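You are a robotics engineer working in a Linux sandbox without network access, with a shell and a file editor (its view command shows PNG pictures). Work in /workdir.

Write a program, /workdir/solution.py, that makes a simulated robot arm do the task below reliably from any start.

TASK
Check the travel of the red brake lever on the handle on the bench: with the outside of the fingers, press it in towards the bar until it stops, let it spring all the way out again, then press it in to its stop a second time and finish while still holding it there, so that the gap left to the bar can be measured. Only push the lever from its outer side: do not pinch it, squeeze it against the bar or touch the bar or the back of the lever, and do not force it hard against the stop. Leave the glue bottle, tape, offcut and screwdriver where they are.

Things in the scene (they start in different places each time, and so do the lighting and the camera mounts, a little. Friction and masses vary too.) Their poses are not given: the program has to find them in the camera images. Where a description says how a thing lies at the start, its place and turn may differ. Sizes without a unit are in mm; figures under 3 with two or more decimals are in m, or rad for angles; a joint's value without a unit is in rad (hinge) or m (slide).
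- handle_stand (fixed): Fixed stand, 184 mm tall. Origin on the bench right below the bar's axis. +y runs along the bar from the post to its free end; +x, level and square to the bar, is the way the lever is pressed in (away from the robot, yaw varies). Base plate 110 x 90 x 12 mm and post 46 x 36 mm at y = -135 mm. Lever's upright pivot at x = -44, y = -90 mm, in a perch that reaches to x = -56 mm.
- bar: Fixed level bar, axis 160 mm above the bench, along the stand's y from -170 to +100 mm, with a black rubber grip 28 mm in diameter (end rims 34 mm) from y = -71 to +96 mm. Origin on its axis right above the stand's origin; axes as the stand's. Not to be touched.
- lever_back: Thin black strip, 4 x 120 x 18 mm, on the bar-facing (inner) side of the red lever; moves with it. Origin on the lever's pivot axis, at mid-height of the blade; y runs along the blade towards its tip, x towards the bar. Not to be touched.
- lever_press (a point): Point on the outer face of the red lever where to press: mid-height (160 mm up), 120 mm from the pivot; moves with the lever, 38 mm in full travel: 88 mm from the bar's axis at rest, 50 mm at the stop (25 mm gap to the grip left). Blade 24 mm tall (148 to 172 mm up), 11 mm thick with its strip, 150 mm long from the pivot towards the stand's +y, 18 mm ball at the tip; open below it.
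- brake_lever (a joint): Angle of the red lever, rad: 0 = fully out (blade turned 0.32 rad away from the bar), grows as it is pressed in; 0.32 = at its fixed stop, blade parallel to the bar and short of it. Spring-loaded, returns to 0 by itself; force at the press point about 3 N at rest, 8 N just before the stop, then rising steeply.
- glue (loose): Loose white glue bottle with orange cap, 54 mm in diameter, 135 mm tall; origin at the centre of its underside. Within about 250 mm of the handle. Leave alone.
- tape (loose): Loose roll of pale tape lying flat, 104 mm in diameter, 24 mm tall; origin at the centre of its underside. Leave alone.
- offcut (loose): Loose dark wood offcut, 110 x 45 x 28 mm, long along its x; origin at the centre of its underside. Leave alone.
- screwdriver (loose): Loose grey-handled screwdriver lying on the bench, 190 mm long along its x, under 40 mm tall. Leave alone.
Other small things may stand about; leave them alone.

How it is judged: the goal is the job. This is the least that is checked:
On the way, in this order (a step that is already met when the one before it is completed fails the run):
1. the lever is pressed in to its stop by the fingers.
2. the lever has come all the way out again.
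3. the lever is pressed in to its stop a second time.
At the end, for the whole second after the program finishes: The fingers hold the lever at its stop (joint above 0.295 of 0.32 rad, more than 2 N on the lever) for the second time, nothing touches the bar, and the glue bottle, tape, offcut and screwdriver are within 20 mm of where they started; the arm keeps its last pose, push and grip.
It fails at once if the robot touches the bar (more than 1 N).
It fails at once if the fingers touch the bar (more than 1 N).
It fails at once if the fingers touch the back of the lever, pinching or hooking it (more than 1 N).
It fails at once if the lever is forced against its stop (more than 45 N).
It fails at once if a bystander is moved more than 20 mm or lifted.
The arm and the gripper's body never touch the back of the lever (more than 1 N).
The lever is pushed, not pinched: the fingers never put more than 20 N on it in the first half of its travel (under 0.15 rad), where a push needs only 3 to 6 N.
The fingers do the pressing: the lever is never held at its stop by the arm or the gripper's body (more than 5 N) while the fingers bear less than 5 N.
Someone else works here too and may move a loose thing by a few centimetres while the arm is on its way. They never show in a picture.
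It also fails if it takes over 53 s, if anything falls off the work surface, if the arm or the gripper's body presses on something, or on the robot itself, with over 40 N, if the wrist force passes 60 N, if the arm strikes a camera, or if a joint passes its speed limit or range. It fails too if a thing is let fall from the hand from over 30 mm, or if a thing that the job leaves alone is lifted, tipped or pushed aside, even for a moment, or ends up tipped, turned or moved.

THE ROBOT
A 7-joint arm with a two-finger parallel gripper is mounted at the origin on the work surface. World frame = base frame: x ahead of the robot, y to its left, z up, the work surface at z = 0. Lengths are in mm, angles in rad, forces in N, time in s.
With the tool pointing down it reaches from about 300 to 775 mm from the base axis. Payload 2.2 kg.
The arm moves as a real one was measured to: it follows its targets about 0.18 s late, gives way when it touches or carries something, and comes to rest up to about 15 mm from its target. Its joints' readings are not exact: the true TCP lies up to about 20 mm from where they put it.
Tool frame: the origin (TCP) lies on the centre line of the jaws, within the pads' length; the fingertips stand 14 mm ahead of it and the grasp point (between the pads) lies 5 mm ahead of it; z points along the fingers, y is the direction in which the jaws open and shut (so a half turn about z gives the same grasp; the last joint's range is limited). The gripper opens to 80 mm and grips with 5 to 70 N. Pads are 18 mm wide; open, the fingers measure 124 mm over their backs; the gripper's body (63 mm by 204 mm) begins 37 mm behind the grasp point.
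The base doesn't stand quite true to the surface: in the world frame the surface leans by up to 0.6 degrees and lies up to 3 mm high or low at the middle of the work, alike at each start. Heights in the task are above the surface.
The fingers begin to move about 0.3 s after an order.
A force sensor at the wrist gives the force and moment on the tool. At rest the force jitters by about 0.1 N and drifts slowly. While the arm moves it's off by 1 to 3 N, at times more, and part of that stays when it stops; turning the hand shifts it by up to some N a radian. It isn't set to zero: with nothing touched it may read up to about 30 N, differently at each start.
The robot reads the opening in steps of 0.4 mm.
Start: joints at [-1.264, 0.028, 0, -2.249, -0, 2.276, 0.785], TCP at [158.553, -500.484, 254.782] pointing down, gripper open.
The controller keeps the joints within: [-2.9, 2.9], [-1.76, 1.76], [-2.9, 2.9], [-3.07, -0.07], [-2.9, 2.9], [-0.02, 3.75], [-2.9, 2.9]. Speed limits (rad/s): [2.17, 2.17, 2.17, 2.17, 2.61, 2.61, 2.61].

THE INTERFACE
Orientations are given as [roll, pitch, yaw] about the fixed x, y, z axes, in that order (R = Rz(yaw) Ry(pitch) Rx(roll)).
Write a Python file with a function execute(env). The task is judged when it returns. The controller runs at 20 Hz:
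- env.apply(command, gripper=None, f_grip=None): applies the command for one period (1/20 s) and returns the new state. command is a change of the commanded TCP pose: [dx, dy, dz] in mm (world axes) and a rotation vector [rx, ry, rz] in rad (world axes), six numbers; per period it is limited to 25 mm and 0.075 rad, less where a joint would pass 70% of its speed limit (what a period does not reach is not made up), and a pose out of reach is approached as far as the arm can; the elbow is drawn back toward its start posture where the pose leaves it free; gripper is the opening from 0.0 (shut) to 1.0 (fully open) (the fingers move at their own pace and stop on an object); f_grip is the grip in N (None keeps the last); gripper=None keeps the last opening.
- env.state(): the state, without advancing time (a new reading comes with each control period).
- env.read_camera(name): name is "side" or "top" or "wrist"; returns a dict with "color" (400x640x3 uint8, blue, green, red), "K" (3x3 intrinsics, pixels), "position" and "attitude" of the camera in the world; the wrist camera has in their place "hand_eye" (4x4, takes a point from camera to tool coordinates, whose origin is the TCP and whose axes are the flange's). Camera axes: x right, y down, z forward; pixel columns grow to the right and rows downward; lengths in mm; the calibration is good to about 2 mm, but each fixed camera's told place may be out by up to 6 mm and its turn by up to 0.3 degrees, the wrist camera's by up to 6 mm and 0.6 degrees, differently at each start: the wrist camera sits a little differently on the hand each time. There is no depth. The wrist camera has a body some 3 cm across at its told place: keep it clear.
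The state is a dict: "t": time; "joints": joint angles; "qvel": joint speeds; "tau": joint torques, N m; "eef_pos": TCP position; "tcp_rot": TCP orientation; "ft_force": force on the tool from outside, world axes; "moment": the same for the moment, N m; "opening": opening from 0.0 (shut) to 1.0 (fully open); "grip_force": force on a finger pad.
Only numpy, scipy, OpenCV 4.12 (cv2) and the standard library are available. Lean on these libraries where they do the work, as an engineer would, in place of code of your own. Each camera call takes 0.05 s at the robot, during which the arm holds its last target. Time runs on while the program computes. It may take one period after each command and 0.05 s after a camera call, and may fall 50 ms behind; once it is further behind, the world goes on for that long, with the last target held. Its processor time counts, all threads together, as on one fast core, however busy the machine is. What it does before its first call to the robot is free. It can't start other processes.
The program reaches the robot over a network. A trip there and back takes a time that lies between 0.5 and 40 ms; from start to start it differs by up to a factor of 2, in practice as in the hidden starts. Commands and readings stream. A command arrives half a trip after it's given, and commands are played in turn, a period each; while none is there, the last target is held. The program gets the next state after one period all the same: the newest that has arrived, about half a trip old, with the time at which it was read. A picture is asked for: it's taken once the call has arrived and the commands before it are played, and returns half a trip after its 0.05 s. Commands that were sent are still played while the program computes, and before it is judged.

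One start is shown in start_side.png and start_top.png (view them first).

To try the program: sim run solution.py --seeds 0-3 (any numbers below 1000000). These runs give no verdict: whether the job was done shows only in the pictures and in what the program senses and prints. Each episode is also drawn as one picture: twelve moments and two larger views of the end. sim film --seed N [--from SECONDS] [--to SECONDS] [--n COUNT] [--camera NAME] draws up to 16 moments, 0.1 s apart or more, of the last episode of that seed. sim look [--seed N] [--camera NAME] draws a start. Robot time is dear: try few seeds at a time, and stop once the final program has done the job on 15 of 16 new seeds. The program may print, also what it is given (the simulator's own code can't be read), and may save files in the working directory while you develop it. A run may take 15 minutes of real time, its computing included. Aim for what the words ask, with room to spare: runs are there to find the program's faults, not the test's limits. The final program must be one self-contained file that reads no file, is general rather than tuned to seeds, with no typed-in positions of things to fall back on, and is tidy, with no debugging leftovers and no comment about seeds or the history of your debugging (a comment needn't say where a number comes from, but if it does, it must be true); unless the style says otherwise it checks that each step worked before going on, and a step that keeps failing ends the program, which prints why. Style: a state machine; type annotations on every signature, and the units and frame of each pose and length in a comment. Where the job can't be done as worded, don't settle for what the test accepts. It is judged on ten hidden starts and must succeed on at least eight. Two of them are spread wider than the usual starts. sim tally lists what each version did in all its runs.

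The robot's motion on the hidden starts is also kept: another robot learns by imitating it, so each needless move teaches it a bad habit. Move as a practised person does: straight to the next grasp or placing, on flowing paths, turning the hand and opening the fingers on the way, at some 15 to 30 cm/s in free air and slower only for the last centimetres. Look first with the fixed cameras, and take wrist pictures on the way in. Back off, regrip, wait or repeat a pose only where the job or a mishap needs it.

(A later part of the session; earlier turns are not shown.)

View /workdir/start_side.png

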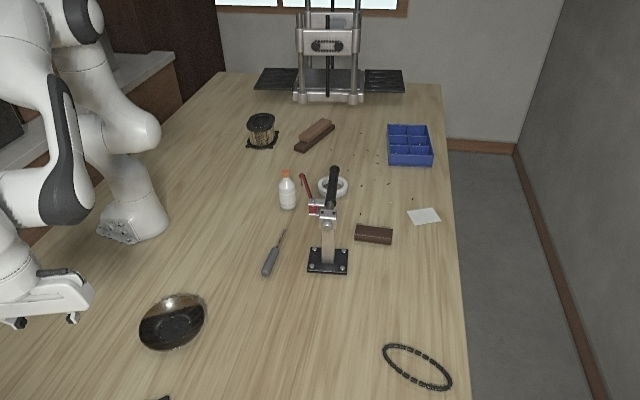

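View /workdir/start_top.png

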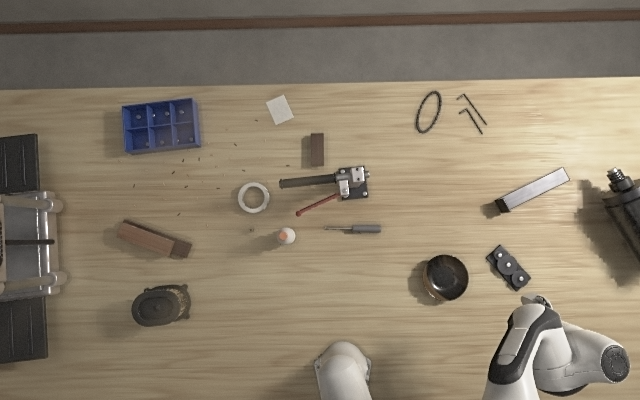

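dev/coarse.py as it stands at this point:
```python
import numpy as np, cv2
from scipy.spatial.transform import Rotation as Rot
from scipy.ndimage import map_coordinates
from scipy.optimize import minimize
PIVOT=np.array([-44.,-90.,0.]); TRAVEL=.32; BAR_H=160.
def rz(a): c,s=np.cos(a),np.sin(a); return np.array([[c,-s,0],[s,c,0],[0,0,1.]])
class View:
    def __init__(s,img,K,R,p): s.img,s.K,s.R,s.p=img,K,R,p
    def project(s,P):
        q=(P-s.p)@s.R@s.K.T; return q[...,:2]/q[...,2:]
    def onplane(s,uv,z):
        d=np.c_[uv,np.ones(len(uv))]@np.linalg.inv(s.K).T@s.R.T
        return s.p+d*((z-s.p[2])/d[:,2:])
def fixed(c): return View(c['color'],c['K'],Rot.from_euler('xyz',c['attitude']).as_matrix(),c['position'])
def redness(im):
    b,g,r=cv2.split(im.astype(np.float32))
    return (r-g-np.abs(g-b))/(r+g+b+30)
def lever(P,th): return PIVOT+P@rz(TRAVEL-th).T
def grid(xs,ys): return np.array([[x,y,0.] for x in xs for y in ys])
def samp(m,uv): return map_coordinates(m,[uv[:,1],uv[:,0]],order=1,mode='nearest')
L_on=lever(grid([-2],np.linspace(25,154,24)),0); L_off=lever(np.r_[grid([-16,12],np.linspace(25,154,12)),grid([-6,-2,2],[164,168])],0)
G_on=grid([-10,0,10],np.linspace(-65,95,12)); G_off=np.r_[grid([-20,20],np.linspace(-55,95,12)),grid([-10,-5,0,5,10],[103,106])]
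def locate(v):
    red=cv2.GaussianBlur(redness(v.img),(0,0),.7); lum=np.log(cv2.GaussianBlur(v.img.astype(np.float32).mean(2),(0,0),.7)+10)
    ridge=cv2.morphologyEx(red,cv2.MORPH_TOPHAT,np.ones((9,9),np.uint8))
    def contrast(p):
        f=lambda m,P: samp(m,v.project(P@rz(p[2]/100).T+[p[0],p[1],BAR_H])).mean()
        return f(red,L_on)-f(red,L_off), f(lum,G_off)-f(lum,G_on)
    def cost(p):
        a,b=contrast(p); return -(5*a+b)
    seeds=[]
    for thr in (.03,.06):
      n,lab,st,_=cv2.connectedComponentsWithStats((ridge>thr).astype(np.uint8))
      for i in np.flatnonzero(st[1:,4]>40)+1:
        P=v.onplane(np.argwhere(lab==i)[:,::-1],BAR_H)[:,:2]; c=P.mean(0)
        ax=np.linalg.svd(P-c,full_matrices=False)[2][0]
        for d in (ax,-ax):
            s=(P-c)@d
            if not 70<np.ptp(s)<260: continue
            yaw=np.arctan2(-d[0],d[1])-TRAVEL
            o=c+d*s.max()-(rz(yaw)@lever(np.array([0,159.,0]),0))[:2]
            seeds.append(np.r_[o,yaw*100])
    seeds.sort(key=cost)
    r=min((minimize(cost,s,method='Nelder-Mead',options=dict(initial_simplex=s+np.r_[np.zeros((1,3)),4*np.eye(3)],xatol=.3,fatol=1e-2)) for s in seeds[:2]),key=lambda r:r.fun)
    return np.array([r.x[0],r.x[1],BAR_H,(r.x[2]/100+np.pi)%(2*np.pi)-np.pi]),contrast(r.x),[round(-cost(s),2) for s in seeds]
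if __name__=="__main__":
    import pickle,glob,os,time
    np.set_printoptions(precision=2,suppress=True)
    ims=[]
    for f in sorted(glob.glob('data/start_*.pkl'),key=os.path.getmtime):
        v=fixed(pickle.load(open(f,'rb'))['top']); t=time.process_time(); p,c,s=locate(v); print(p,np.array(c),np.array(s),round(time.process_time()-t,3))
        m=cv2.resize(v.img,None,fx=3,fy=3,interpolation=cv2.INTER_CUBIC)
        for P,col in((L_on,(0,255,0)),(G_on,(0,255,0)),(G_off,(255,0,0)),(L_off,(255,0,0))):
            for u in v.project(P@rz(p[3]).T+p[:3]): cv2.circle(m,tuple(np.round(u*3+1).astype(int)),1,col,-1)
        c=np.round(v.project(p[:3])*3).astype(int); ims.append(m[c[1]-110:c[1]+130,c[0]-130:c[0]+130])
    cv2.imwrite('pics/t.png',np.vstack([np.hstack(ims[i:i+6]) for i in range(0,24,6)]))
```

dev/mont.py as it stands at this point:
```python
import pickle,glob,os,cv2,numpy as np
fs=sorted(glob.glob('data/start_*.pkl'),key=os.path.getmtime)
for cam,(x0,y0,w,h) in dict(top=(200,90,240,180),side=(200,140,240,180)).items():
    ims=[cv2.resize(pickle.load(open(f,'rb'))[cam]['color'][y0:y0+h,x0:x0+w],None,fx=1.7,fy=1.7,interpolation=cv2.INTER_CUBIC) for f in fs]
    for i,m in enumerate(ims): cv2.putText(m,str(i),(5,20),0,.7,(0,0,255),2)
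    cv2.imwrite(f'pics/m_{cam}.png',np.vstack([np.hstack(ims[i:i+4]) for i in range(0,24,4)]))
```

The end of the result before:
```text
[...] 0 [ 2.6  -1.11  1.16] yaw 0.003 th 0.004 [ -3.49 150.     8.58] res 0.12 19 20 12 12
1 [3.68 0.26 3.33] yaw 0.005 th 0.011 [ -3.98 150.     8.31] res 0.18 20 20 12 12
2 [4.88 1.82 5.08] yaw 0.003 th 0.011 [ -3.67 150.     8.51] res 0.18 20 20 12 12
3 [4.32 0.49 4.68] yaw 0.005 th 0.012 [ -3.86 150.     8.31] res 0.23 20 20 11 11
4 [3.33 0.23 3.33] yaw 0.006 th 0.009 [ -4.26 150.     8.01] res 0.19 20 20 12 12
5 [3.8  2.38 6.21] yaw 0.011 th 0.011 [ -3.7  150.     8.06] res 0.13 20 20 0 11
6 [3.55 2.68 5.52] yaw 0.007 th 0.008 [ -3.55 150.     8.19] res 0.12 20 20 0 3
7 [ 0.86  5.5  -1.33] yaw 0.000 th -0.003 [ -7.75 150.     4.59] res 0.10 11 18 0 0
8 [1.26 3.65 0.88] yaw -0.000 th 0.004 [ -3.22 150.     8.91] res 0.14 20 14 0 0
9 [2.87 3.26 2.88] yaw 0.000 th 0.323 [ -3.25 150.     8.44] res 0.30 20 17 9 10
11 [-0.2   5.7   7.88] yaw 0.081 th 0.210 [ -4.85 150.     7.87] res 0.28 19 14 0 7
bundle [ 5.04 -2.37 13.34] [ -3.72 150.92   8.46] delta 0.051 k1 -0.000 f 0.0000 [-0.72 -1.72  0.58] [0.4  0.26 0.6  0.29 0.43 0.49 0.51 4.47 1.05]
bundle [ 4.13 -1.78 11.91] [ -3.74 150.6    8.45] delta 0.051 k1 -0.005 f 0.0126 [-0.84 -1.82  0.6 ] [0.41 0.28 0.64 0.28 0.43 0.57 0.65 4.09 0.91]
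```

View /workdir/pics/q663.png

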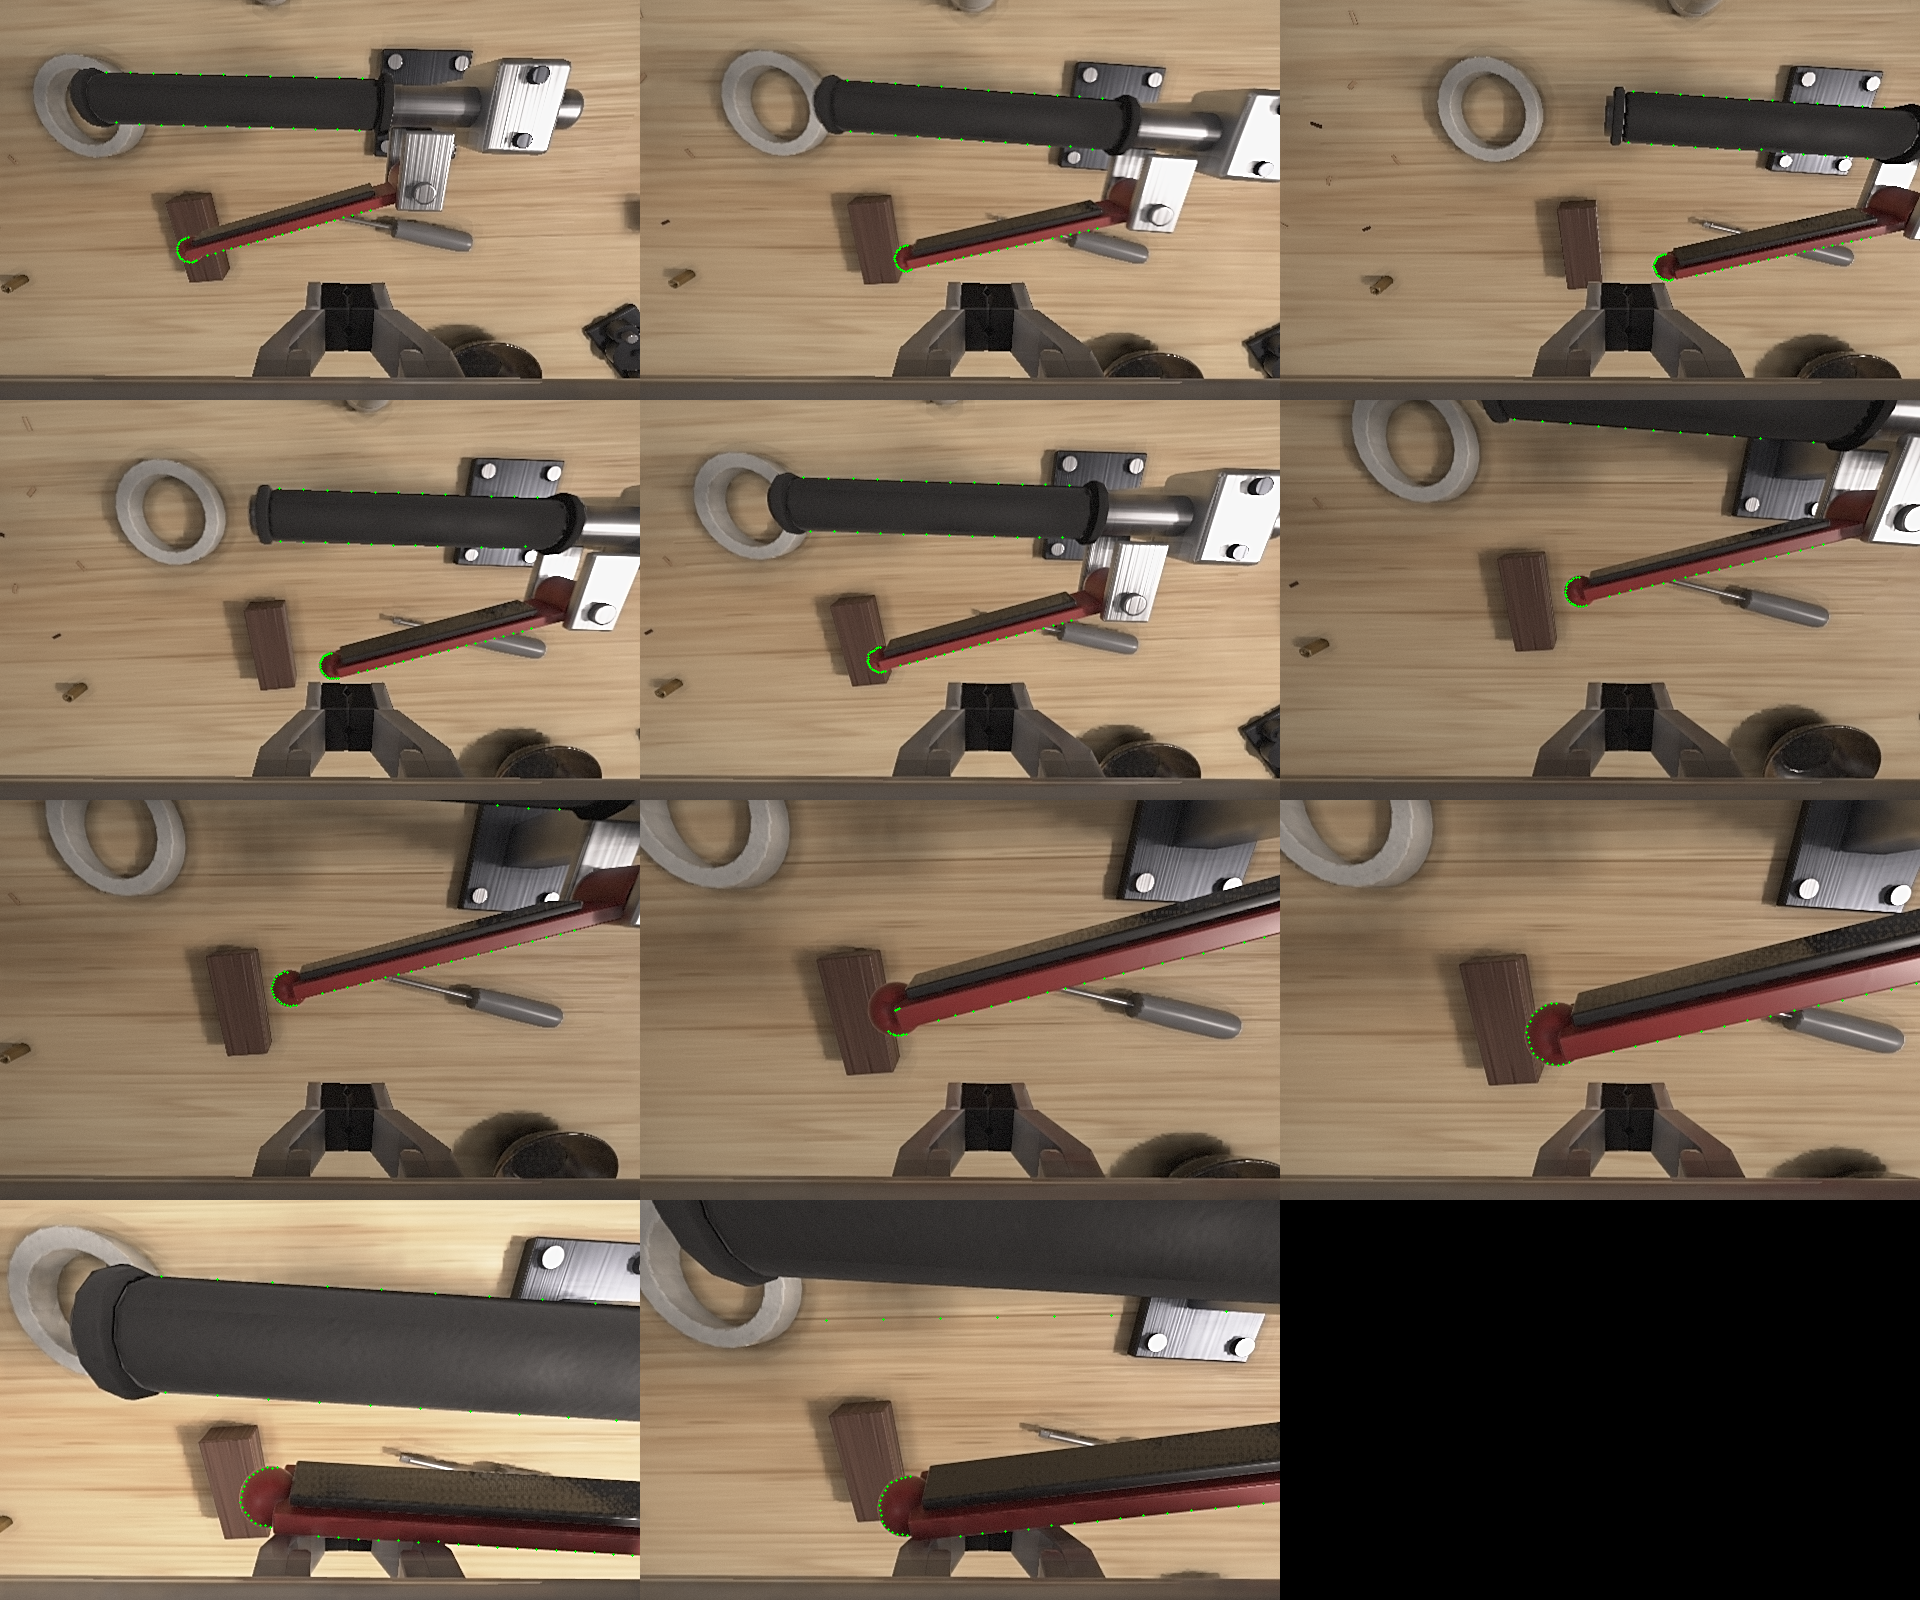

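```bash
cd /workdir; cat > solution.py <<'E'
"""Check a brake lever's travel: press it to its stop, let it out, press it again and hold.

The top camera finds the handle, and wrist pictures taken on the way in fix it relative to the
hand. The shut fingers come down outside the lever and push it with their outer flank. The stop
is felt (the hand stalls while the force rises); both ends of the travel are checked by camera.

Units: mm, rad, s and N; px for places in a picture.
Frames:
  world  the robot's base frame, as its joint readings give it; z up.
  stand  origin on the bar's axis; x the way the lever is pressed, y to the bar's free end, z up.
  lever  origin on the pivot at mid-height of the blade; x to the bar, y to the tip, z up.
A handle pose is [x, y, z, yaw, angle]: the stand frame's origin (world, mm), its turn about z
(world, rad) and the lever's angle (rad, 0 = fully out).
"""
from dataclasses import dataclass
from enum import Enum, auto
from typing import Any, Callable

import cv2
import numpy as np
from scipy.ndimage import gaussian_filter1d
from scipy.optimize import least_squares, minimize
from scipy.spatial.transform import Rotation

Array = np.ndarray

# The handle
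BAR_HEIGHT = 160.0                        # mm above the bench
GRIP_RADIUS = 14.0                        # mm
PIVOT = np.array([-44.0, -90.0, 0.0])     # mm, stand
TRAVEL = 0.32                             # rad, from fully out to the stop
BLADE_FACE = -6.0                         # mm, lever x of the outer face
BLADE_HALF_HEIGHT = 12.0                  # mm
BALL = np.array([-3.7, 151.0, 0.0])       # mm, lever: the ball's centre, as fitted to pictures
BALL_RADIUS = 8.6                         # mm, as its red outline shows in pictures

# The robot
PERIOD = 0.05                             # s per command, and per picture
LAG = 0.2                                 # s from a command to the reading that shows it
ACCELERATION = 800.0                      # mm/s^2
TURN_STEP = 0.065                         # rad per period, at most
STEERING_GAIN = 3.5                       # 1/s, back on to the planned line
GRIP_FORCE = 20.0                         # N, keeps the fingers shut

# The stroke. The hand points down with its jaw axis along the bar, so that its body stays beside
# the bar and its camera looks at the gap. "Depth" is the TCP's place along the stroke in mm:
# 0 with the lever at its stop, negative further out.
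TCP_AT_STOP = np.array([-59.0, 25.0, 6.0])   # mm, stand: the pads cover the press point
STROKE_AXIS = np.array([np.cos(TRAVEL / 2), np.sin(TRAVEL / 2), 0.0])   # stand: the arc's chord
STROKE = 41.0                             # mm, from first touch to the stop
DESCENT_DEPTH = -STROKE - 24.0            # mm, where the fingers come down
CLEAR_DEPTH = -STROKE - 12.0              # mm, where the fingers are off the lever
OVERRUN_DEPTH = 17.0                      # mm, never passed: still well short of the bar
LINE_TOLERANCE = 7.0                      # mm off the stroke's line that the fingers may touch at
HOVER_HEIGHT = 90.0                       # mm above the stroke: clears the stand

# Speeds, mm/s
CRUISE_SPEED = 280.0
ARRIVAL_SPEED = 45.0
STROKE_SPEED = 70.0
RELEASE_SPEED = 100.0
STOP_SPEED = 22.0
STALL_SPEED = 4.0
SLOWING = 120.0                           # mm/s^2, from cruise to arrival

# Forces, N
TOUCH_FORCE = 2.0                         # less than the spring gives anywhere near the stop
STOP_FORCE = 10.0                         # more than the spring gives short of the stop
FORCE_LIMIT = 22.0
BUMP_FORCE = 10.0                         # a change this large on the way in is a collision

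# Wrist pictures on the way in. Each is taken within the first distance of the path's end (mm);
# until it has shown the lever the hand leaves the second length of path (mm) untravelled.
LOOKS = ((150.0, 75.0), (95.0, 40.0), (55.0, 0.0))
ANGLE_TOLERANCE = 0.03                    # rad, for the camera's check of either end
PRESSES = 2
MAX_TRIES = 3
TIME_LIMIT = 45.0                         # s


class Failure(Exception):
    """The job cannot go on; the message says why."""


# ---------------------------------------------------------------------------------------------
# Geometry and pictures

def turn(angle: float) -> Array:
    """Rotation matrix for `angle` (rad) about z."""
    c, s = np.cos(angle), np.sin(angle)
    return np.array([[c, -s, 0.0], [s, c, 0.0], [0.0, 0.0, 1.0]])


def unit(vector: Array) -> Array:
    return vector / np.linalg.norm(vector, axis=-1, keepdims=True)


def grid(xs: Any, ys: Any) -> Array:
    """All points (x, y, 0) for the given coordinates (mm, any frame)."""
    x, y = np.meshgrid(xs, ys)
    return np.column_stack([x.ravel(), y.ravel(), np.zeros(x.size)])


def from_stand(pose: Array, points: Array) -> Array:
    """Stand points (mm) in the world (mm)."""
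    return pose[:3] + points @ turn(pose[3]).T


def from_lever(pose: Array, points: Array) -> Array:
    """Lever points (mm) in the world (mm)."""
    return from_stand(pose, PIVOT + points @ turn(TRAVEL - pose[4]).T)


def redness(colour: Array) -> Array:
    """High for the lever's pure red, low for wood, brown and orange, whatever the brightness."""
    blue, green, red = np.moveaxis(colour.astype(np.float32), -1, 0)
    return (red - green - 1.5 * np.abs(green - blue)) / (red + green + blue + 30.0)


def darkness(colour: Array) -> Array:
    """High for the black grip; a difference in it is a ratio of brightness."""
    return -np.log(colour[..., 1].astype(np.float32) + 10.0)


@dataclass
class View:
    """A picture and the camera that took it."""
    image: Array        # blue, green, red
    intrinsics: Array   # px
    rotation: Array     # camera axes to world axes
    position: Array     # mm, world

    def project(self, points: Array) -> Array:
        """World points (mm) in the picture (px)."""
        rays = (points - self.position) @ (self.rotation @ self.intrinsics.T)
        return rays[..., :2] / rays[..., 2:]

    def back_project(self, pixels: Array, height: float) -> Array:
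        """World points (mm) at `height` (world z, mm) that are seen at `pixels` (px)."""
        rays = np.c_[pixels, np.ones(len(pixels))] @ np.linalg.inv(self.intrinsics).T
        rays = rays @ self.rotation.T
        return self.position + rays * (height - self.position[2]) / rays[:, 2:]

    def colours(self, pixels: Array) -> Array:
        """Colours at a rows x columns x 2 array of places (px)."""
        return cv2.remap(self.image, pixels.astype(np.float32), None, cv2.INTER_LINEAR,
                         borderMode=cv2.BORDER_REPLICATE)

    def contains(self, pixels: Array, margin: float) -> Array:
        """Which places (px) lie at least `margin` (px) inside the picture."""
        size = np.array(self.image.shape[1::-1])
        return np.all((pixels > margin) & (pixels < size - margin), axis=-1)


# ---------------------------------------------------------------------------------------------
# Finding the handle with a fixed camera

# Points on and around the blade (mm, lever) and the grip (mm, stand)
ON_BLADE = grid([-2.0], np.linspace(25, 154, 24))
BY_BLADE = np.r_[grid([-16, 12], np.linspace(25, 154, 12)), grid([-6, -2, 2], [164, 168])]
ON_GRIP = grid([-10, 0, 10], np.linspace(-65, 95, 12))
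BY_GRIP = np.r_[grid([-20, 20], np.linspace(-55, 95, 12)), grid(range(-10, 11, 5), [103, 106])]
RED_CONTRAST, DARK_CONTRAST = 0.03, 0.25  # the least that a real lever and grip stand out by


def red_streaks(view: View) -> list[Array]:
    """Handle poses that put the lever, either way round, on each red streak of about its length."""
    red = cv2.GaussianBlur(redness(view.image), (0, 0), 0.7)
    ridges = cv2.morphologyEx(red, cv2.MORPH_TOPHAT, np.ones((9, 9), np.uint8))
    poses = []
    for level in (0.04, 0.07, 0.11):
        _, labels, stats, _ = cv2.connectedComponentsWithStats((ridges > level).astype(np.uint8))
        for label in 1 + np.flatnonzero(stats[1:, cv2.CC_STAT_AREA] > 40):
            points = view.back_project(np.argwhere(labels == label)[:, ::-1], BAR_HEIGHT)
            centre = points.mean(axis=0)
            axis = np.linalg.svd(points - centre, full_matrices=False)[2][0]
            if not 70.0 < np.ptp(points @ axis) < 260.0:
                continue
            for along in (axis, -axis):
                tip = centre + along * np.max((points - centre) @ along)
                pose = np.array([0.0, 0.0, 0.0, np.arctan2(-along[0], along[1]) - TRAVEL, 0.0])
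                pose[:3] = tip - from_lever(pose, BALL + [0.0, BALL_RADIUS, 0.0])
                poses.append(pose)
    return poses


def find_handle(view: View) -> Array | None:
    """The handle pose that best shows a red blade beside a black grip, if any does."""
    def contrasts(pose: Array) -> tuple[float, float]:
        def mean(measure: Callable[[Array], Array], points: Array) -> float:
            return float(measure(view.colours(view.project(points)[None])).mean())
        return (mean(redness, from_lever(pose, ON_BLADE)) - mean(redness, from_lever(pose, BY_BLADE)),
                mean(darkness, from_stand(pose, ON_GRIP)) - mean(darkness, from_stand(pose, BY_GRIP)))

    def cost(pose: Array) -> float:
        red, dark = contrasts(pose)
        return -red / RED_CONTRAST - dark / DARK_CONTRAST

    steps = np.diag([4.0, 4.0, 0.0, 0.04, 0.0])[[0, 1, 3]]   # search steps in x, y (mm) and yaw (rad)

    def polish(pose: Array) -> Array:
        simplex = np.r_[np.zeros((1, 3)), np.eye(3)]
        best = minimize(lambda k: cost(pose + k @ steps), simplex[0], method="Nelder-Mead",
                        options={"initial_simplex": simplex, "xatol": 0.1, "fatol": 0.05})
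        return pose + best.x @ steps

    for pose in map(polish, sorted(red_streaks(view), key=cost)[:4]):
        red, dark = contrasts(pose)
        if red > RED_CONTRAST and dark > DARK_CONTRAST:
            return pose
    return None


# ---------------------------------------------------------------------------------------------
# Measuring the handle with the wrist camera

# The outline is sampled round the ball, along the blade's outer edge and along the grip's sides.
BALL_ARC = np.linspace(-1.7, 1.7, 20)     # rad, from the tip
BLADE_SPAN = np.linspace(35, 135, 20)     # mm, lever y
GRIP_SPAN = np.linspace(-45, 80, 14)      # mm, stand y
PART = np.repeat(["ball", "blade", "grip"], [len(BALL_ARC), len(BLADE_SPAN), 2 * len(GRIP_SPAN)])
IS_BALL, IS_BLADE, IS_GRIP = PART == "ball", PART == "blade", PART == "grip"

# How far a pose may be from what was known before: x, y, z (mm), yaw and angle (rad)
SPREAD_ON_THE_WAY = np.array([15.0, 15.0, 12.0, 0.04, 0.001])
SPREAD_AT_THE_LEVER = np.array([1.0, 2.0, 2.0, 0.005, 0.3])
BALL_SPREAD = 0.15                        # mm by which the ball's outline may swell or shrink


@dataclass
class Edges:
    """The handle's outline and where one picture shows it."""
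    view: View
    points: Array       # mm; lever frame for ball and blade, stand frame for the grip
    outward: Array      # unit vectors in the same frames
    pixels: Array       # px, the edge found for each point
    normals: Array      # unit vectors across the edge, in the picture
    found: Array        # which points have an edge

    def errors(self, pose: Array, swell: float) -> Array:
        """Distance (px) of each point from its edge, with the ball larger by `swell` (mm)."""
        points = self.points + swell * self.outward * IS_BALL[:, None]
        return np.sum((self.view.project(place(pose, points)) - self.pixels) * self.normals, axis=1)


def place(pose: Array, points: Array) -> Array:
    """Outline points (mm, each in its part's frame) in the world (mm)."""
    return np.concatenate([from_lever(pose, points[~IS_GRIP]), from_stand(pose, points[IS_GRIP])])


def outline(pose: Array, eye: Array) -> tuple[Array, Array]:
    """Outline points (mm) and outward directions, in their parts' frames, from `eye` (world, mm)."""
    eye_stand = (eye - pose[:3]) @ turn(pose[3])
    eye_lever = (eye_stand - PIVOT) @ turn(TRAVEL - pose[4])

    sight = unit(BALL - eye_lever)
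    to_tip = unit(np.array([0.0, 1.0, 0.0]) - sight * sight[1])
    ball_out = np.outer(np.cos(BALL_ARC), to_tip) + np.outer(np.sin(BALL_ARC), np.cross(sight, to_tip))

    blade = grid([BLADE_FACE], BLADE_SPAN)
    blade[:, 2] = np.copysign(BLADE_HALF_HEIGHT, eye_lever[0] - BLADE_FACE)
    blade_out = np.tile([-1.0, 0.0, 0.0], (len(blade), 1))

    tangent = np.arccos(GRIP_RADIUS / np.hypot(eye_stand[0], eye_stand[2]))
    around = np.arctan2(eye_stand[2], eye_stand[0]) + np.repeat([-tangent, tangent], len(GRIP_SPAN))
    grip_out = np.column_stack([np.cos(around), np.zeros(len(around)), np.sin(around)])
    grip = grid([0.0], np.tile(GRIP_SPAN, 2)) + GRIP_RADIUS * grip_out
    return np.r_[BALL + BALL_RADIUS * ball_out, blade, grip], np.r_[ball_out, blade_out, grip_out]


def best_overlay(view: View, pose: Array, angles: Array, shifts: Array) -> Array:
    """`pose` with the lever angle (rad) and shift (world, mm) that best lay the lever on red."""
    best_score, best = -np.inf, pose
    for angle in angles:
        trial = np.r_[pose[:4], angle]
        points, outward = (part[~IS_GRIP] for part in outline(trial, view.position))
        inside, outside = (
            redness(view.colours(view.project(shifts[:, None] + from_lever(trial, points + k * outward))))
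            for k in (-3.0, 3.0))
        scores = (inside - outside).mean(axis=1)
        if scores.max() > best_score:
            best_score, best = scores.max(), trial + np.r_[shifts[scores.argmax()], 0.0, 0.0]
    return best


def find_edges(view: View, pose: Array, lever_reach: int, grip_reach: int) -> Edges:
    """Search across the outline, up to each part's reach (px), for where red or black ends."""
    points, outward = outline(pose, view.position)
    pixels = view.project(place(pose, points))
    normals = unit(view.project(place(pose, points + outward)) - pixels)
    found = view.contains(pixels, 4.0)
    for part, measure, reach, least in ((~IS_GRIP, redness, lever_reach, 0.012),
                                        (IS_GRIP, darkness, grip_reach, 0.07)):
        offsets = np.arange(-reach, reach + 0.25, 0.5)   # px
        profiles = measure(view.colours(pixels[part, None] + offsets[:, None] * normals[part, None]))
        falls = -2.0 * gaussian_filter1d(profiles, 2.5, axis=1, order=1, mode="nearest")   # per px
        pixels[part] += offsets[falls.argmax(axis=1), None] * normals[part]
        found[part] &= falls.max(axis=1) > least
    return Edges(view, points, outward, pixels, normals, found & view.contains(pixels, 3.0))


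def fit_pose(seen: list[Edges], start: Array, prior: Array, spread: Array,
             loss: str) -> tuple[Array, float]:
    """The handle pose, and the ball's swell (mm), that fit the edges best and stay near `prior`."""
    def residuals(x: Array) -> Array:
        misfits = [edges.errors(x[:5], x[5])[edges.found] for edges in seen]
        return np.concatenate([*misfits, (x[:5] - prior) / spread, [x[5] / BALL_SPREAD]])

    x = least_squares(residuals, np.r_[start, 0.0], loss=loss, x_scale="jac", max_nfev=12, ftol=1e-4).x
    return x[:5], float(x[5])


def match_outline(view: View, start: Array, prior: Array, spread: Array) -> tuple[Array, Edges] | None:
    """Pull the outline on to one picture: the pose and its edges, or None if they don't agree."""
    pose = start
    for lever_reach, grip_reach in ((10, 24), (5, 10)):
        edges = find_edges(view, pose, lever_reach, grip_reach)
        pose, swell = fit_pose([edges], pose, prior, spread, "soft_l1")
    edges.found &= np.abs(edges.errors(pose, swell)) < 2.0
    if edges.found[IS_GRIP].sum() < 5:
        edges.found[IS_GRIP] = False
    if edges.found[IS_BALL].sum() < 10 or edges.found[IS_BLADE].sum() < 7:
        return None
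    return pose, edges


def sight_handle(view: View, guess: Array) -> tuple[Array, Edges] | None:
    """Find the handle, its lever out, within some centimetres of the pose `guess`."""
    span = np.arange(-40.0, 41.0, 2.5)   # mm
    start = best_overlay(view, guess, np.zeros(1), grid(span, span))
    return match_outline(view, start, guess, SPREAD_ON_THE_WAY)


def lever_angle(view: View, pose: Array) -> float | None:
    """The lever's angle (rad) on a handle whose stand is at `pose`, if the picture shows it."""
    span = np.arange(-6.0, 7.0, 2.0)     # mm
    start = best_overlay(view, pose, np.linspace(0.0, TRAVEL, 9), grid(span, span))
    match = match_outline(view, start, np.r_[pose[:4], start[4]], SPREAD_AT_THE_LEVER)
    return None if match is None else float(match[0][4])


# ---------------------------------------------------------------------------------------------
# The arm

class Arm:
    """Drives the TCP by velocity, with the fingers shut, and keeps the recent readings."""

    def __init__(self, env: Any) -> None:
        self.env = env
        self.readings = [env.state()]
        self.velocity = np.zeros(3)                       # mm/s, world, as commanded
        self.attitude = Rotation.from_euler("xyz", self.readings[0]["tcp_rot"])   # world, commanded
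        self.times = [self.time]                          # s, of each command
        self.targets = [self.position]                    # mm, world, after each command

    @property
    def time(self) -> float:
        return self.readings[-1]["t"]

    @property
    def position(self) -> Array:
        """The TCP as last read (mm, world)."""
        return np.array(self.readings[-1]["eef_pos"])

    @property
    def heading_for(self) -> Array:
        """Where the TCP will be (mm, world) once it has caught up with the commands given."""
        past = [np.interp(self.time - LAG, self.times, axis) for axis in np.transpose(self.targets)]
        return self.position + self.targets[-1] - past

    def force(self, periods: int) -> Array:
        """The wrist force (N, world, not zeroed), averaged over the last periods."""
        return np.mean([reading["ft_force"] for reading in self.readings[-periods:]], axis=0)

    def speed_along(self, axis: Array) -> float:
        """The TCP's speed (mm/s) along `axis` (world) over the last three periods."""
        earlier = self.readings[-4]
        return float((self.position - earlier["eef_pos"]) @ axis) / (self.time - earlier["t"])

    def drive(self, velocity: Array, yaw: float) -> None:
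        """One period towards `velocity` (mm/s, world) and pointing down at `yaw` (rad, world)."""
        if self.time > TIME_LIMIT:
            raise Failure("out of time")
        self.velocity = self.velocity + limited(velocity - self.velocity, ACCELERATION * PERIOD)
        wanted = Rotation.from_euler("xyz", [np.pi, 0.0, yaw])
        rotation = limited((wanted * self.attitude.inv()).as_rotvec(), TURN_STEP)
        self.attitude = Rotation.from_rotvec(rotation) * self.attitude
        step = self.velocity * PERIOD
        self.readings.append(self.env.apply(np.r_[step, rotation], gripper=0.0, f_grip=GRIP_FORCE))
        self.times += [self.time - PERIOD, self.time]
        self.targets += [self.targets[-1], self.targets[-1] + step]

    def fixed_view(self, name: str) -> View:
        camera = self.env.read_camera(name)
        self.readings.append(self.env.state())
        rotation = Rotation.from_euler("xyz", camera["attitude"]).as_matrix()
        return View(camera["color"], np.array(camera["K"]), rotation, np.array(camera["position"]))

    def wrist_view(self) -> View:
        """A wrist picture, placed where the hand was one period before the reading after it."""
        before = self.env.state()
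        camera = self.env.read_camera("wrist")
        after = self.env.state()
        share = np.clip(1.0 - PERIOD / max(after["t"] - before["t"], PERIOD), 0.0, 1.0)
        position = (1.0 - share) * np.array(before["eef_pos"]) + share * np.array(after["eef_pos"])
        tool = Rotation.from_euler("xyz", [before["tcp_rot"], after["tcp_rot"]])
        tool = tool.mean([1.0 - share, share]).as_matrix()
        hand_eye = np.array(camera["hand_eye"])
        self.readings.append(after)
        return View(camera["color"], np.array(camera["K"]), tool @ hand_eye[:3, :3],
                    position + tool @ hand_eye[:3, 3])


def limited(vector: Array, length: float) -> Array:
    """`vector`, shortened to `length` (its own unit) if it is longer."""
    return vector * min(1.0, length / max(np.linalg.norm(vector), 1e-9))


class Path:
    """A level flight that curves down beside the lever and ends along the stroke."""

    def __init__(self, start: Array, end: Array, axis: Array) -> None:
        """From `start` to `end` (mm, world), arriving along `axis` (world)."""
        up = np.array([0.0, 0.0, 1.0])
        low = end + (DESCENT_DEPTH - CLEAR_DEPTH) * axis
        high = low + HOVER_HEIGHT * up
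        dive = high + limited(start - high, 120.0)
        flare = low + 25.0 * up
        t = np.linspace(0.0, 1.0, 40)[1:, None]
        bends = [(1 - t) ** 2 * a + 2 * t * (1 - t) * corner + t ** 2 * b
                 for a, corner, b in ((dive, high, flare), (flare, low, end))]
        self.offsets = np.vstack([start, dive, *bends])[::-1] - end    # mm, world axes, end first
        self.marks = np.r_[0.0, np.cumsum(np.linalg.norm(np.diff(self.offsets, axis=0), axis=1))]
        self.length = float(self.marks[-1])                            # mm

    def offset(self, left: float) -> Array:
        """The point with `left` mm still to go, from the path's end (mm, world axes)."""
        return np.array([np.interp(left, self.marks, axis) for axis in self.offsets.T])


# ---------------------------------------------------------------------------------------------
# The job

class Step(Enum):
    SURVEY = auto()
    APPROACH = auto()
    PRESS = auto()
    CHECK_STOP = auto()
    RELEASE = auto()
    CHECK_OUT = auto()
    WITHDRAW = auto()
    DONE = auto()


class LeverCheck:
    """The state machine: each step's method does the step, checks it and returns the next one."""

    def __init__(self, env: Any) -> None:
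        self.arm = Arm(env)
        self.pose = np.zeros(5)           # handle pose, set by the survey
        self.zero = np.zeros(3)           # N, world: the wrist force with nothing touched
        self.stop_depth = 0.0             # mm, where the stop is expected or was last felt
        self.stop_force = STOP_FORCE      # N, the least that a press ends with
        self.presses = 0
        self.mishaps: dict[str, int] = {}

    def run(self) -> None:
        steps = {Step.SURVEY: self.survey, Step.APPROACH: self.approach, Step.PRESS: self.press,
                 Step.CHECK_STOP: self.check_stop, Step.RELEASE: self.release,
                 Step.CHECK_OUT: self.check_out, Step.WITHDRAW: self.withdraw}
        step = Step.SURVEY
        while step is not Step.DONE:
            step = steps[step]()

    def mishap(self, reason: str) -> None:
        """Note a failed try; one that keeps failing ends the job."""
        self.mishaps[reason] = self.mishaps.get(reason, 0) + 1
        if self.mishaps[reason] >= MAX_TRIES:
            raise Failure(f"{reason} ({MAX_TRIES} tries)")
        print(f"{self.arm.time:.1f} s: {reason}; trying again")

    @property
    def axis(self) -> Array:
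        """The stroke's direction (world)."""
        return turn(self.pose[3]) @ STROKE_AXIS

    @property
    def push(self) -> float:
        """The fingers' force on the lever (N) along the stroke."""
        return float((self.zero - self.arm.force(2)) @ self.axis)

    def stroke_point(self, depth: float) -> Array:
        """The TCP's place (mm, world) at `depth` (mm) on the stroke's line."""
        return from_stand(self.pose, TCP_AT_STOP + depth * STROKE_AXIS)

    def depth(self, point: Array) -> float:
        """Depth (mm) of `point` (mm, world)."""
        return float((point - self.stroke_point(0.0)) @ self.axis)

    def off_line(self, point: Array) -> Array:
        """The way (mm, world) from `point` (mm, world) on to the stroke's line."""
        return self.stroke_point(self.depth(point)) - point

    def slide(self, speed: float) -> None:
        """One period along the stroke's line at `speed` (mm/s, inwards)."""
        steering = STEERING_GAIN * self.off_line(self.arm.heading_for)
        self.arm.drive(speed * self.axis + steering, self.pose[3])

    def halt(self) -> None:
        while np.any(self.arm.velocity):
            self.arm.drive(np.zeros(3), self.pose[3])

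    def ball_in_sight(self) -> bool:
        """Whether the lever's tip is far enough behind the wrist camera's upper edge to show."""
        tool = Rotation.from_euler("xyz", self.arm.readings[-1]["tcp_rot"])
        ball = tool.inv().apply(from_lever(self.pose, BALL) - self.arm.position)   # mm, tool
        return bool(ball[0] < 90.0)

    def survey(self) -> Step:
        """Find the handle from above."""
        pose = find_handle(self.arm.fixed_view("top"))
        if pose is None:
            self.mishap("the top camera shows no red lever beside a black grip")
            return Step.SURVEY
        self.pose = pose
        return Step.APPROACH

    def approach(self) -> Step:
        """Fly to the lever's outer side, turning the hand and correcting the aim on the way."""
        arm = self.arm
        path = Path(arm.position, self.stroke_point(CLEAR_DEPTH), self.axis)
        first_yaw = arm.attitude.as_euler("xyz")[2]   # rad, world
        surveyed, seen = self.pose, []
        left, speed, next_look = path.length, 0.0, 0.0   # mm, mm/s, s
        self.zero = arm.force(1)
        while left > 0.0 or len(seen) < len(LOOKS):
            reserve = 0.0   # mm of path
            if len(seen) < len(LOOKS):
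                near, reserve = LOOKS[len(seen)]
                distance = np.linalg.norm(arm.position - self.stroke_point(CLEAR_DEPTH))
                if distance < near and arm.time >= next_look and self.ball_in_sight():
                    match = sight_handle(arm.wrist_view(), self.pose)
                    next_look = arm.time + 0.2
                    if match is None:
                        self.mishap("the wrist camera does not show the lever")
                    else:
                        seen.append(match[1])
                        self.pose, _ = fit_pose(seen, match[0], surveyed, SPREAD_ON_THE_WAY, "linear")
                    continue

            room = max(left - reserve, 0.0)
            speed = min(speed + 0.7 * ACCELERATION * PERIOD, CRUISE_SPEED,
                        np.sqrt(ARRIVAL_SPEED ** 2 + 2.0 * SLOWING * left),
                        np.sqrt(1.4 * ACCELERATION * room) if reserve else np.inf)
            here = path.offset(left)
            left -= min(speed * PERIOD, room)
            steering = STEERING_GAIN * (self.stroke_point(CLEAR_DEPTH) + here - arm.heading_for)
            turned = np.sin(np.pi / 2 * min((1.0 - left / path.length) / 0.8, 1.0))
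            arm.drive((path.offset(left) - here) / PERIOD + steering,
                      first_yaw + turned * (self.pose[3] - first_yaw))

            if np.linalg.norm(arm.force(2) - self.zero) > BUMP_FORCE:
                self.mishap("the hand met something on its way to the lever")
                return Step.WITHDRAW
            self.zero += 0.05 * (arm.force(1) - self.zero)
        if arm.readings[-1]["opening"] > 0.05:
            self.mishap("the fingers are not shut")
            return Step.WITHDRAW
        self.zero = arm.force(6)
        return Step.PRESS

    def press(self) -> Step:
        """Push the lever in, slowing near the stop, until the hand stalls with the force risen."""
        arm = self.arm
        while True:
            depth = self.depth(arm.position)
            near_stop = depth > -15.0
            stalled = arm.speed_along(self.axis) < STALL_SPEED
            if near_stop and (self.push > FORCE_LIMIT or (stalled and self.push > self.stop_force)):
                self.halt()
                return Step.CHECK_STOP
            if not near_stop and self.push > self.stop_force + 4.0:
                self.mishap("something blocks the fingers short of the stop")
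                return Step.WITHDRAW
            if depth > OVERRUN_DEPTH or (depth > -5.0 and self.push < TOUCH_FORCE):
                self.mishap("the fingers are not on the lever")
                return Step.WITHDRAW

            to_go = max(self.stop_depth - self.depth(arm.heading_for), 0.0)
            speed = min(STOP_SPEED + 2.0 * to_go, STROKE_SPEED)
            astray = np.linalg.norm(self.off_line(arm.position)) > LINE_TOLERANCE
            about_to_touch = CLEAR_DEPTH + 4.0 < self.depth(arm.heading_for) and depth < -STROKE
            self.slide(0.0 if astray and about_to_touch else speed)

    def check_stop(self) -> Step:
        """See that the blade lies parallel to the bar; the stall stands alone if it can't be seen."""
        angle = lever_angle(self.arm.wrist_view(), self.pose)
        if angle is not None and angle < TRAVEL - ANGLE_TOLERANCE:
            self.mishap("the lever is short of its stop")
            self.stop_force = self.push + 3.0
            return Step.PRESS
        self.presses += 1
        self.stop_depth = self.depth(self.arm.position)
        self.report(f"press {self.presses} is at the stop with {self.push:.1f} N", angle)
        return Step.DONE if self.presses == PRESSES else Step.RELEASE

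    def back_to(self, goal: float) -> None:
        """Slide outwards until the TCP is at the depth `goal` (mm)."""
        while self.depth(self.arm.position) > goal + 2.0:
            to_go = max(self.depth(self.arm.heading_for) - goal, 0.0)
            self.slide(-min(np.sqrt(0.6 * ACCELERATION * to_go), RELEASE_SPEED))

    def release(self) -> Step:
        """Let the lever follow the fingers out until they are clear of it."""
        self.back_to(self.stop_depth + CLEAR_DEPTH)
        return Step.CHECK_OUT

    def check_out(self) -> Step:
        """See that the lever is fully out; the fingers' clearance stands alone if it can't be seen."""
        angle = lever_angle(self.arm.wrist_view(), self.pose)
        if angle is not None and angle > ANGLE_TOLERANCE:
            self.mishap("the lever has not come all the way out")
            self.back_to(self.depth(self.arm.position) - 8.0)
            return Step.CHECK_OUT
        self.zero = self.arm.force(2)
        self.report("the lever is out again", angle)
        return Step.PRESS

    def withdraw(self) -> Step:
        """After a mishap, rise clear of the handle and start the approach afresh."""
        arm = self.arm
        self.halt()
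        yaw = arm.attitude.as_euler("xyz")[2]   # rad, world
        if abs(self.off_line(arm.position)[2]) < LINE_TOLERANCE:
            self.back_to(CLEAR_DEPTH)
        top = self.stroke_point(0.0)[2] + HOVER_HEIGHT   # mm, world z
        while arm.position[2] < top - 5.0:
            climb = min(STEERING_GAIN * (top - arm.heading_for[2]), RELEASE_SPEED)
            arm.drive(np.array([0.0, 0.0, climb]), yaw)
        return Step.APPROACH

    def report(self, event: str, angle: float | None) -> None:
        """Print an event with the lever's `angle` (rad) as the camera saw it."""
        sight = "the camera could not confirm it" if angle is None else f"seen at {angle:.3f} rad"
        print(f"{self.arm.time:.1f} s: {event}; {sight}")


def execute(env: Any) -> None:
    cv2.setNumThreads(1)
    try:
        LeverCheck(env).run()
    except Failure as failure:
        print(f"Stopped: {failure}")
E
cat > dev/wrap_tail.py <<'E'

import pickle as _pk, time as _tm, hashlib as _h
class _Rec:
    def __init__(s,env): s.env=env; s.log=[]; s.pics=[]; s.t=_tm.process_time(); s.job=None; s.cpu=[]
    def state(s): return s.env.state()
    def apply(s,c,**k):
        s.cpu.append(_tm.process_time()-s.t); st=s.env.apply(c,**k); s.t=_tm.process_time()
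        import sys; f=sys._getframe(1); names=[]
        while f and len(names)<5: names.append(f.f_code.co_name); f=f.f_back
        s.log.append(dict(st,cmd=np.array(c),pose=s.job.pose.copy(),zero=s.job.zero.copy(),step=[n for n in names if n in('approach','press','release','check_out','withdraw','check_stop')][0])); return st
    def read_camera(s,n):
        s0=s.env.state(); c=s.env.read_camera(n); s.pics.append(dict(name=n,cam=c,s0=s0,s1=s.env.state(),pose=s.job.pose.copy())); s.t=_tm.process_time(); return c
def execute(env):
    cv2.setNumThreads(1); r=_Rec(env); r.job=j=LeverCheck(r)
    try: j.run()
    except Failure as f: print("Stopped:",f)
    finally:
        tag=_h.md5(r.pics[0]['cam']['color'].tobytes()).hexdigest()[:6]
        print(tag,'pose',np.round(j.pose,2).tolist(),'cpu',np.round(sorted(r.cpu)[-4:],3))
        _pk.dump(dict(log=r.log,pics=r.pics,pose=j.pose),open(f'/workdir/data/run_{tag}.pkl','wb'))
E
cat > dev/off.py <<'E'
import sys; sys.path.insert(0,'.')
from solution import *
import pickle,glob,os,time
np.set_printoptions(precision=2,suppress=True,linewidth=200)
class Fake:
    def __init__(s,p): s.p=p; s.k='s0'
    def state(s): return s.p[s.k]
    def read_camera(s,n): s.k='s1'; return s.p['cam']
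def wv(p): return Arm(Fake(p)).wrist_view()
def fv(c): return View(c['color'],c['K'],Rotation.from_euler('xyz',c['attitude']).as_matrix(),c['position'])
if __name__=='__main__':
    for f in sorted(glob.glob('data/start_*.pkl'),key=os.path.getmtime):
        d=pickle.load(open(f,'rb')); t=time.process_time(); print(find_handle(fv(d['top'])),round(time.process_time()-t,3),find_handle(fv(d['side'])))
    for f in sorted(glob.glob('data/probe*')):
        d=pickle.load(open(f,'rb')); g=find_handle(fv(d['top'])); print(f,g); seen=[]
        for i,p in enumerate(d['pics']):
            if p['name']!='wrist': continue
            v=wv(p); t=time.process_time()
            if 'probe2' in f and i>7: print(i,'angle',lever_angle(v,J),round(time.process_time()-t,3))
            else:
                m=sight_handle(v,g)
                if m is None: print(i,None); continue
                e=m[1]; seen.append(e); J,sw=fit_pose(seen[-3:],m[0],g,SPREAD_ON_THE_WAY,'linear')
                print(i,m[0],e.found[IS_BALL].sum(),e.found[IS_BLADE].sum(),e.found[IS_GRIP].sum(),'joint',J,round(sw,2),round(time.process_time()-t,3))
E
python3 dev/off.py
```

```text
[651.34 -49.01 160.    -0.45   0.  ] 0.034 [646.05 -45.77 160.    -0.46   0.  ]
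[540.    41.32 160.     0.61   0.  ] 0.025 [540.89  30.57 160.     0.61   0.  ]
[663.35 -98.65 160.    -0.06   0.  ] 0.021 [662.73 -90.3  160.    -0.04   0.  ]
[529.03  10.86 160.     0.32   0.  ] 0.021 [528.85  16.17 160.     0.32   0.  ]
[532.84 124.73 160.     0.23   0.  ] 0.022 [526.45 139.22 160.     0.23   0.  ]
[631.93 -12.23 160.    -0.36   0.  ] 0.021 [633.85  -9.41 160.    -0.35   0.  ]
[606.23   6.64 160.     0.04   0.  ] 0.016 [608.79  19.06 160.     0.02   0.  ]
[534.69 -12.46 160.    -0.22   0.  ] 0.02 [533.79 -11.   160.    -0.22   0.  ]
[495.38 -19.02 160.    -0.38   0.  ] 0.02 [492.44 -10.81 160.    -0.39   0.  ]
[684.89 -43.52 160.     0.6    0.  ] 0.022 [668.46 -40.13 160.     0.59   0.  ]
[580.83 -69.41 160.    -0.4    0.  ] 0.02 None
[677.08   7.13 160.    -0.11   0.  ] 0.019 [670.77  14.52 160.    -0.09   0.  ]
[528.11   4.13 160.    -0.56   0.  ] 0.024 [518.41 -19.31 160.    -0.58   0.  ]
[657.94 153.85 160.     0.29   0.  ] 0.017 [644.87 162.43 160.     0.26   0.  ]
[604.83 -12.13 160.     0.     0.  ] 0.022 [605.26 -17.4  160.    -0.01   0.  ]
[ 574.62 -127.7   160.     -0.36    0.  ] 0.022 [ 578.04 -124.68  160.     -0.38    0.  ]
[577.52  92.73 160.    -0.53   0.  ] 0.017 [576.72  91.4  160.    -0.57   0.  ]
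[ 557.65 -129.94  160.      0.1     0.  ] 0.019 [ 559.82 -129.44  160.      0.12    0.  ]
[568.05  61.45 160.    -0.23   0.  ] 0.022 [567.13  72.34 160.    -0.23   0.  ]
[592.03 174.99 160.    -0.22   0.  ] 0.019 [590.64 180.18 160.    -0.21   0.  ]
[505.84 -42.36 160.    -0.48   0.  ] 0.021 [500.12 -49.13 160.    -0.48   0.  ]
[575.21 -73.28 160.     0.26   0.  ] 0.02 [573.35 -69.65 160.     0.27   0.  ]
[591.35 -56.48 160.     0.13   0.  ] 0.02 [586.97 -43.43 160.     0.14   0.  ]
[692.81 120.63 160.    -0.59   0.  ] 0.022 [683.15 115.89 160.    -0.6    0.  ]
data/probe2_541.pkl [540.    41.32 160.     0.61   0.  ]
0 [547.89  23.66 165.66   0.63  -0.  ] 19 20 28 joint [547.82  23.74 165.73   0.63  -0.  ] -0.09 0.017
1 [548.8   24.51 166.89   0.63  -0.  ] 18 20 28 joint [548.42  23.79 165.71   0.62  -0.  ] 0.01 0.016
2 [550.72  26.24 168.25   0.62  -0.  ] 20 20 18 joint [550.25  22.44 165.42   0.61  -0.  ] 0.5 0.02
3 [550.27  26.15 167.85   0.62  -0.  ] 20 20 23 joint [550.5   24.38 167.31   0.62   0.  ] 0.06 0.018
4 [548.81  25.1  167.05   0.63  -0.  ] 19 20 27 joint [550.55  24.46 166.77   0.62  -0.  ] 0.1 0.017
5 [548.99  27.41 169.23   0.63   0.  ] 20 20 13 joint [549.58  25.96 168.31   0.62   0.  ] -0.22 0.019
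6 [548.72  27.63 168.77   0.63   0.  ] 19 20 10 joint [548.72  26.87 169.49   0.63   0.  ] -0.47 0.021
7 [545.06  26.7  161.23   0.62  -0.  ] 20 20 0 joint [548.98  26.72 169.46   0.62   0.  ] -0.48 0.021
8 angle -0.012841204020626556 0.019
9 angle 0.3197484209253244 0.017
11 angle 0.12917421088240305 0.017
data/probe2_663.pkl [663.35 -98.65 160.    -0.06   0.  ]
0 [ 657.49 -112.5   164.61   -0.07    0.  ] 20 20 28 joint [ 657.48 -112.52  164.61   -0.07    0.  ] -0.06 0.018
1 [ 658.44 -111.61  165.67   -0.07    0.  ] 20 19 26 joint [ 657.8  -112.47  164.52   -0.07   -0.  ] 0.02 0.017
2 [ 659.74 -111.59  167.69   -0.08    0.  ] 20 20 26 joint [ 658.24 -113.53  165.22   -0.08    0.  ] 0.25 0.022
3 [ 658.92 -112.49  166.91   -0.07    0.  ] 20 20 26 joint [ 658.98 -112.25  166.96   -0.07    0.  ] -0.17 0.02
4 [ 658.14 -111.83  165.93   -0.07    0.  ] 19 19 27 joint [ 658.75 -112.81  166.64   -0.08    0.  ] -0.01 0.02
5 [ 659.19 -110.68  168.35   -0.07    0.  ] 20 20 13 joint [ 658.79 -111.77  167.35   -0.07    0.  ] -0.18 0.019
6 [ 659.2  -110.6   169.41   -0.08   -0.  ] 20 20 0 joint [ 658.69 -110.8   167.63   -0.07    0.  ] -0.23 0.021
7 [ 656.29 -108.9   163.87   -0.08    0.  ] 20 19 0 joint [ 658.35 -110.93  168.77   -0.09   -0.  ] -0.35 0.022
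8 angle -0.006727943258841909 0.016
9 angle 0.3289196998036898 0.015
11 angle 0.11019039606545632 0.015
data/probe_541.pkl [540.    41.32 160.     0.61   0.  ]
0 None
1 None
2 [546.71  29.64 161.4    0.63  -0.  ] 20 11 0 joint [546.72  29.58 161.56   0.63  -0.  ] -0.03 0.017
3 [545.31  27.3  151.2    0.62  -0.  ] 20 20 0 joint [547.76  25.37 168.33   0.61   0.  ] -0.31 0.022
4 [548.43  26.63 169.09   0.63   0.  ] 20 20 11 joint [548.39  25.88 168.72   0.62  -0.  ] -0.25 0.02
5 [548.23  26.81 168.76   0.63   0.  ] 20 20 10 joint [548.63  25.93 168.76   0.62  -0.  ] -0.33 0.021
6 [545.99  26.33 162.45   0.62  -0.  ] 18 18 0 joint [548.33  26.28 168.96   0.61  -0.  ] -0.55 0.019
data/probe_651.pkl [651.34 -49.01 160.    -0.45   0.  ]
0 None
1 [648.16 -79.09 168.11  -0.44  -0.  ] 13 19 0 joint [650.6  -74.68 162.44  -0.44   0.  ] -0.31 0.021
2 [658.13 -40.72 146.27  -0.42  -0.  ] 20 20 0 joint [659.85 -41.04 142.58  -0.43  -0.  ] -0.3 0.018
3 [650.84 -58.71 171.96  -0.45   0.  ] 20 20 0 joint [654.48 -49.7  155.79  -0.43  -0.  ] -0.8 0.021
4 [651.61 -59.08 172.06  -0.45   0.  ] 20 20 5 joint [651.83 -58.06 171.27  -0.44  -0.  ] -0.21 0.02
5 [651.4  -59.05 171.09  -0.45   0.  ] 20 20 0 joint [651.32 -59.13 172.08  -0.45  -0.  ] -0.17 0.02
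6 [649.41 -57.39 167.42  -0.45   0.  ] 20 17 0 joint [650.61 -59.11 172.8   -0.46  -0.  ] -0.45 0.021
```

```bash
cd /workdir; sed -i 's/^BALL_RADIUS = 8.6 /BALL_RADIUS = 8.2 /; s/ball\[0\] < 90.0/ball[0] < 85.0/' solution.py
cat > dev/go.sh <<'E'
cd /workdir; cat solution.py dev/wrap_tail.py > dev/logged.py; sim run dev/logged.py --seeds $1 | grep -v 'printed:'
E
cat > dev/trace.py <<'E'
import sys; sys.path.insert(0,'dev')
from off import *
d=pickle.load(open(f'data/run_{sys.argv[1]}.pkl','rb')); P=d['pose']; R=turn(P[3]); c=d['pics'][0]['s1']['eef_pos'].copy()
print([ (p['name'],round(p['s0']['t'],2)) for p in d['pics']])
L=d['log']
for i,l in enumerate(L):
    c=c+l['cmd'][:3]
    if i%2==0 and i: print('%.2f %-8s'%(l['t'],l['step']),'cmd',(c-P[:3])@R,'v',l['cmd'][:3]@R*20,'pos',(l['eef_pos']-P[:3])@R,'spd %.0f'%(np.linalg.norm(l['eef_pos']-L[i-1]['eef_pos'])/(l['t']-L[i-1]['t'])),'F',(l['ft_force']-l['zero'])@R,'yaw %.2f'%(l['tcp_rot'][2]-P[3]))
E
bash dev/go.sh 0-2
```

```text
seed 0: ran (10.15 s)
  peaks (forces smoothed over 0.04 s; joint_speed as a share of its limit): {'wrist_N': 17.56, 'joint_speed': 0.2}
    5.6 s: press 1 is at the stop with 11.9 N; seen at 0.318 rad
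    6.9 s: the lever is out again; seen at -0.002 rad
    8.8 s: press 2 is at the stop with 12.6 N; seen at 0.317 rad
    5be10f pose [651.55, -57.6, 171.01, -0.44, -0.0] cpu [0.018 0.019 0.021 0.023]
seed 1: ran (9.95 s)
  peaks (forces smoothed over 0.04 s; joint_speed as a share of its limit): {'wrist_N': 14.86, 'joint_speed': 0.31}
    5.4 s: press 1 is at the stop with 11.3 N; seen at 0.313 rad
    6.8 s: the lever is out again; seen at -0.069 rad
    8.6 s: press 2 is at the stop with 11.6 N; seen at 0.311 rad
    fe9f51 pose [546.47, 26.83, 164.44, 0.62, -0.0] cpu [0.017 0.019 0.02  0.021]
seed 2: ran (9.92 s)
  peaks (forces smoothed over 0.04 s; joint_speed as a share of its limit): {'wrist_N': 16.89, 'joint_speed': 0.19}
    5.4 s: press 1 is at the stop with 12.8 N; seen at 0.328 rad
    6.8 s: the lever is out again; seen at 0.013 rad
    8.6 s: press 2 is at the stop with 12.2 N; seen at 0.328 rad
    734bb7 pose [659.56, -109.91, 169.74, -0.06, 0.0] cpu [0.019 0.022 0.023 0.025]
seed 0 drawn, picture: /workdir/pics/film_31_0.png
seed 1 drawn, picture: /workdir/pics/film_31_1.png
seed 2 drawn, picture: /workdir/pics/film_31_2.png
3 run
```

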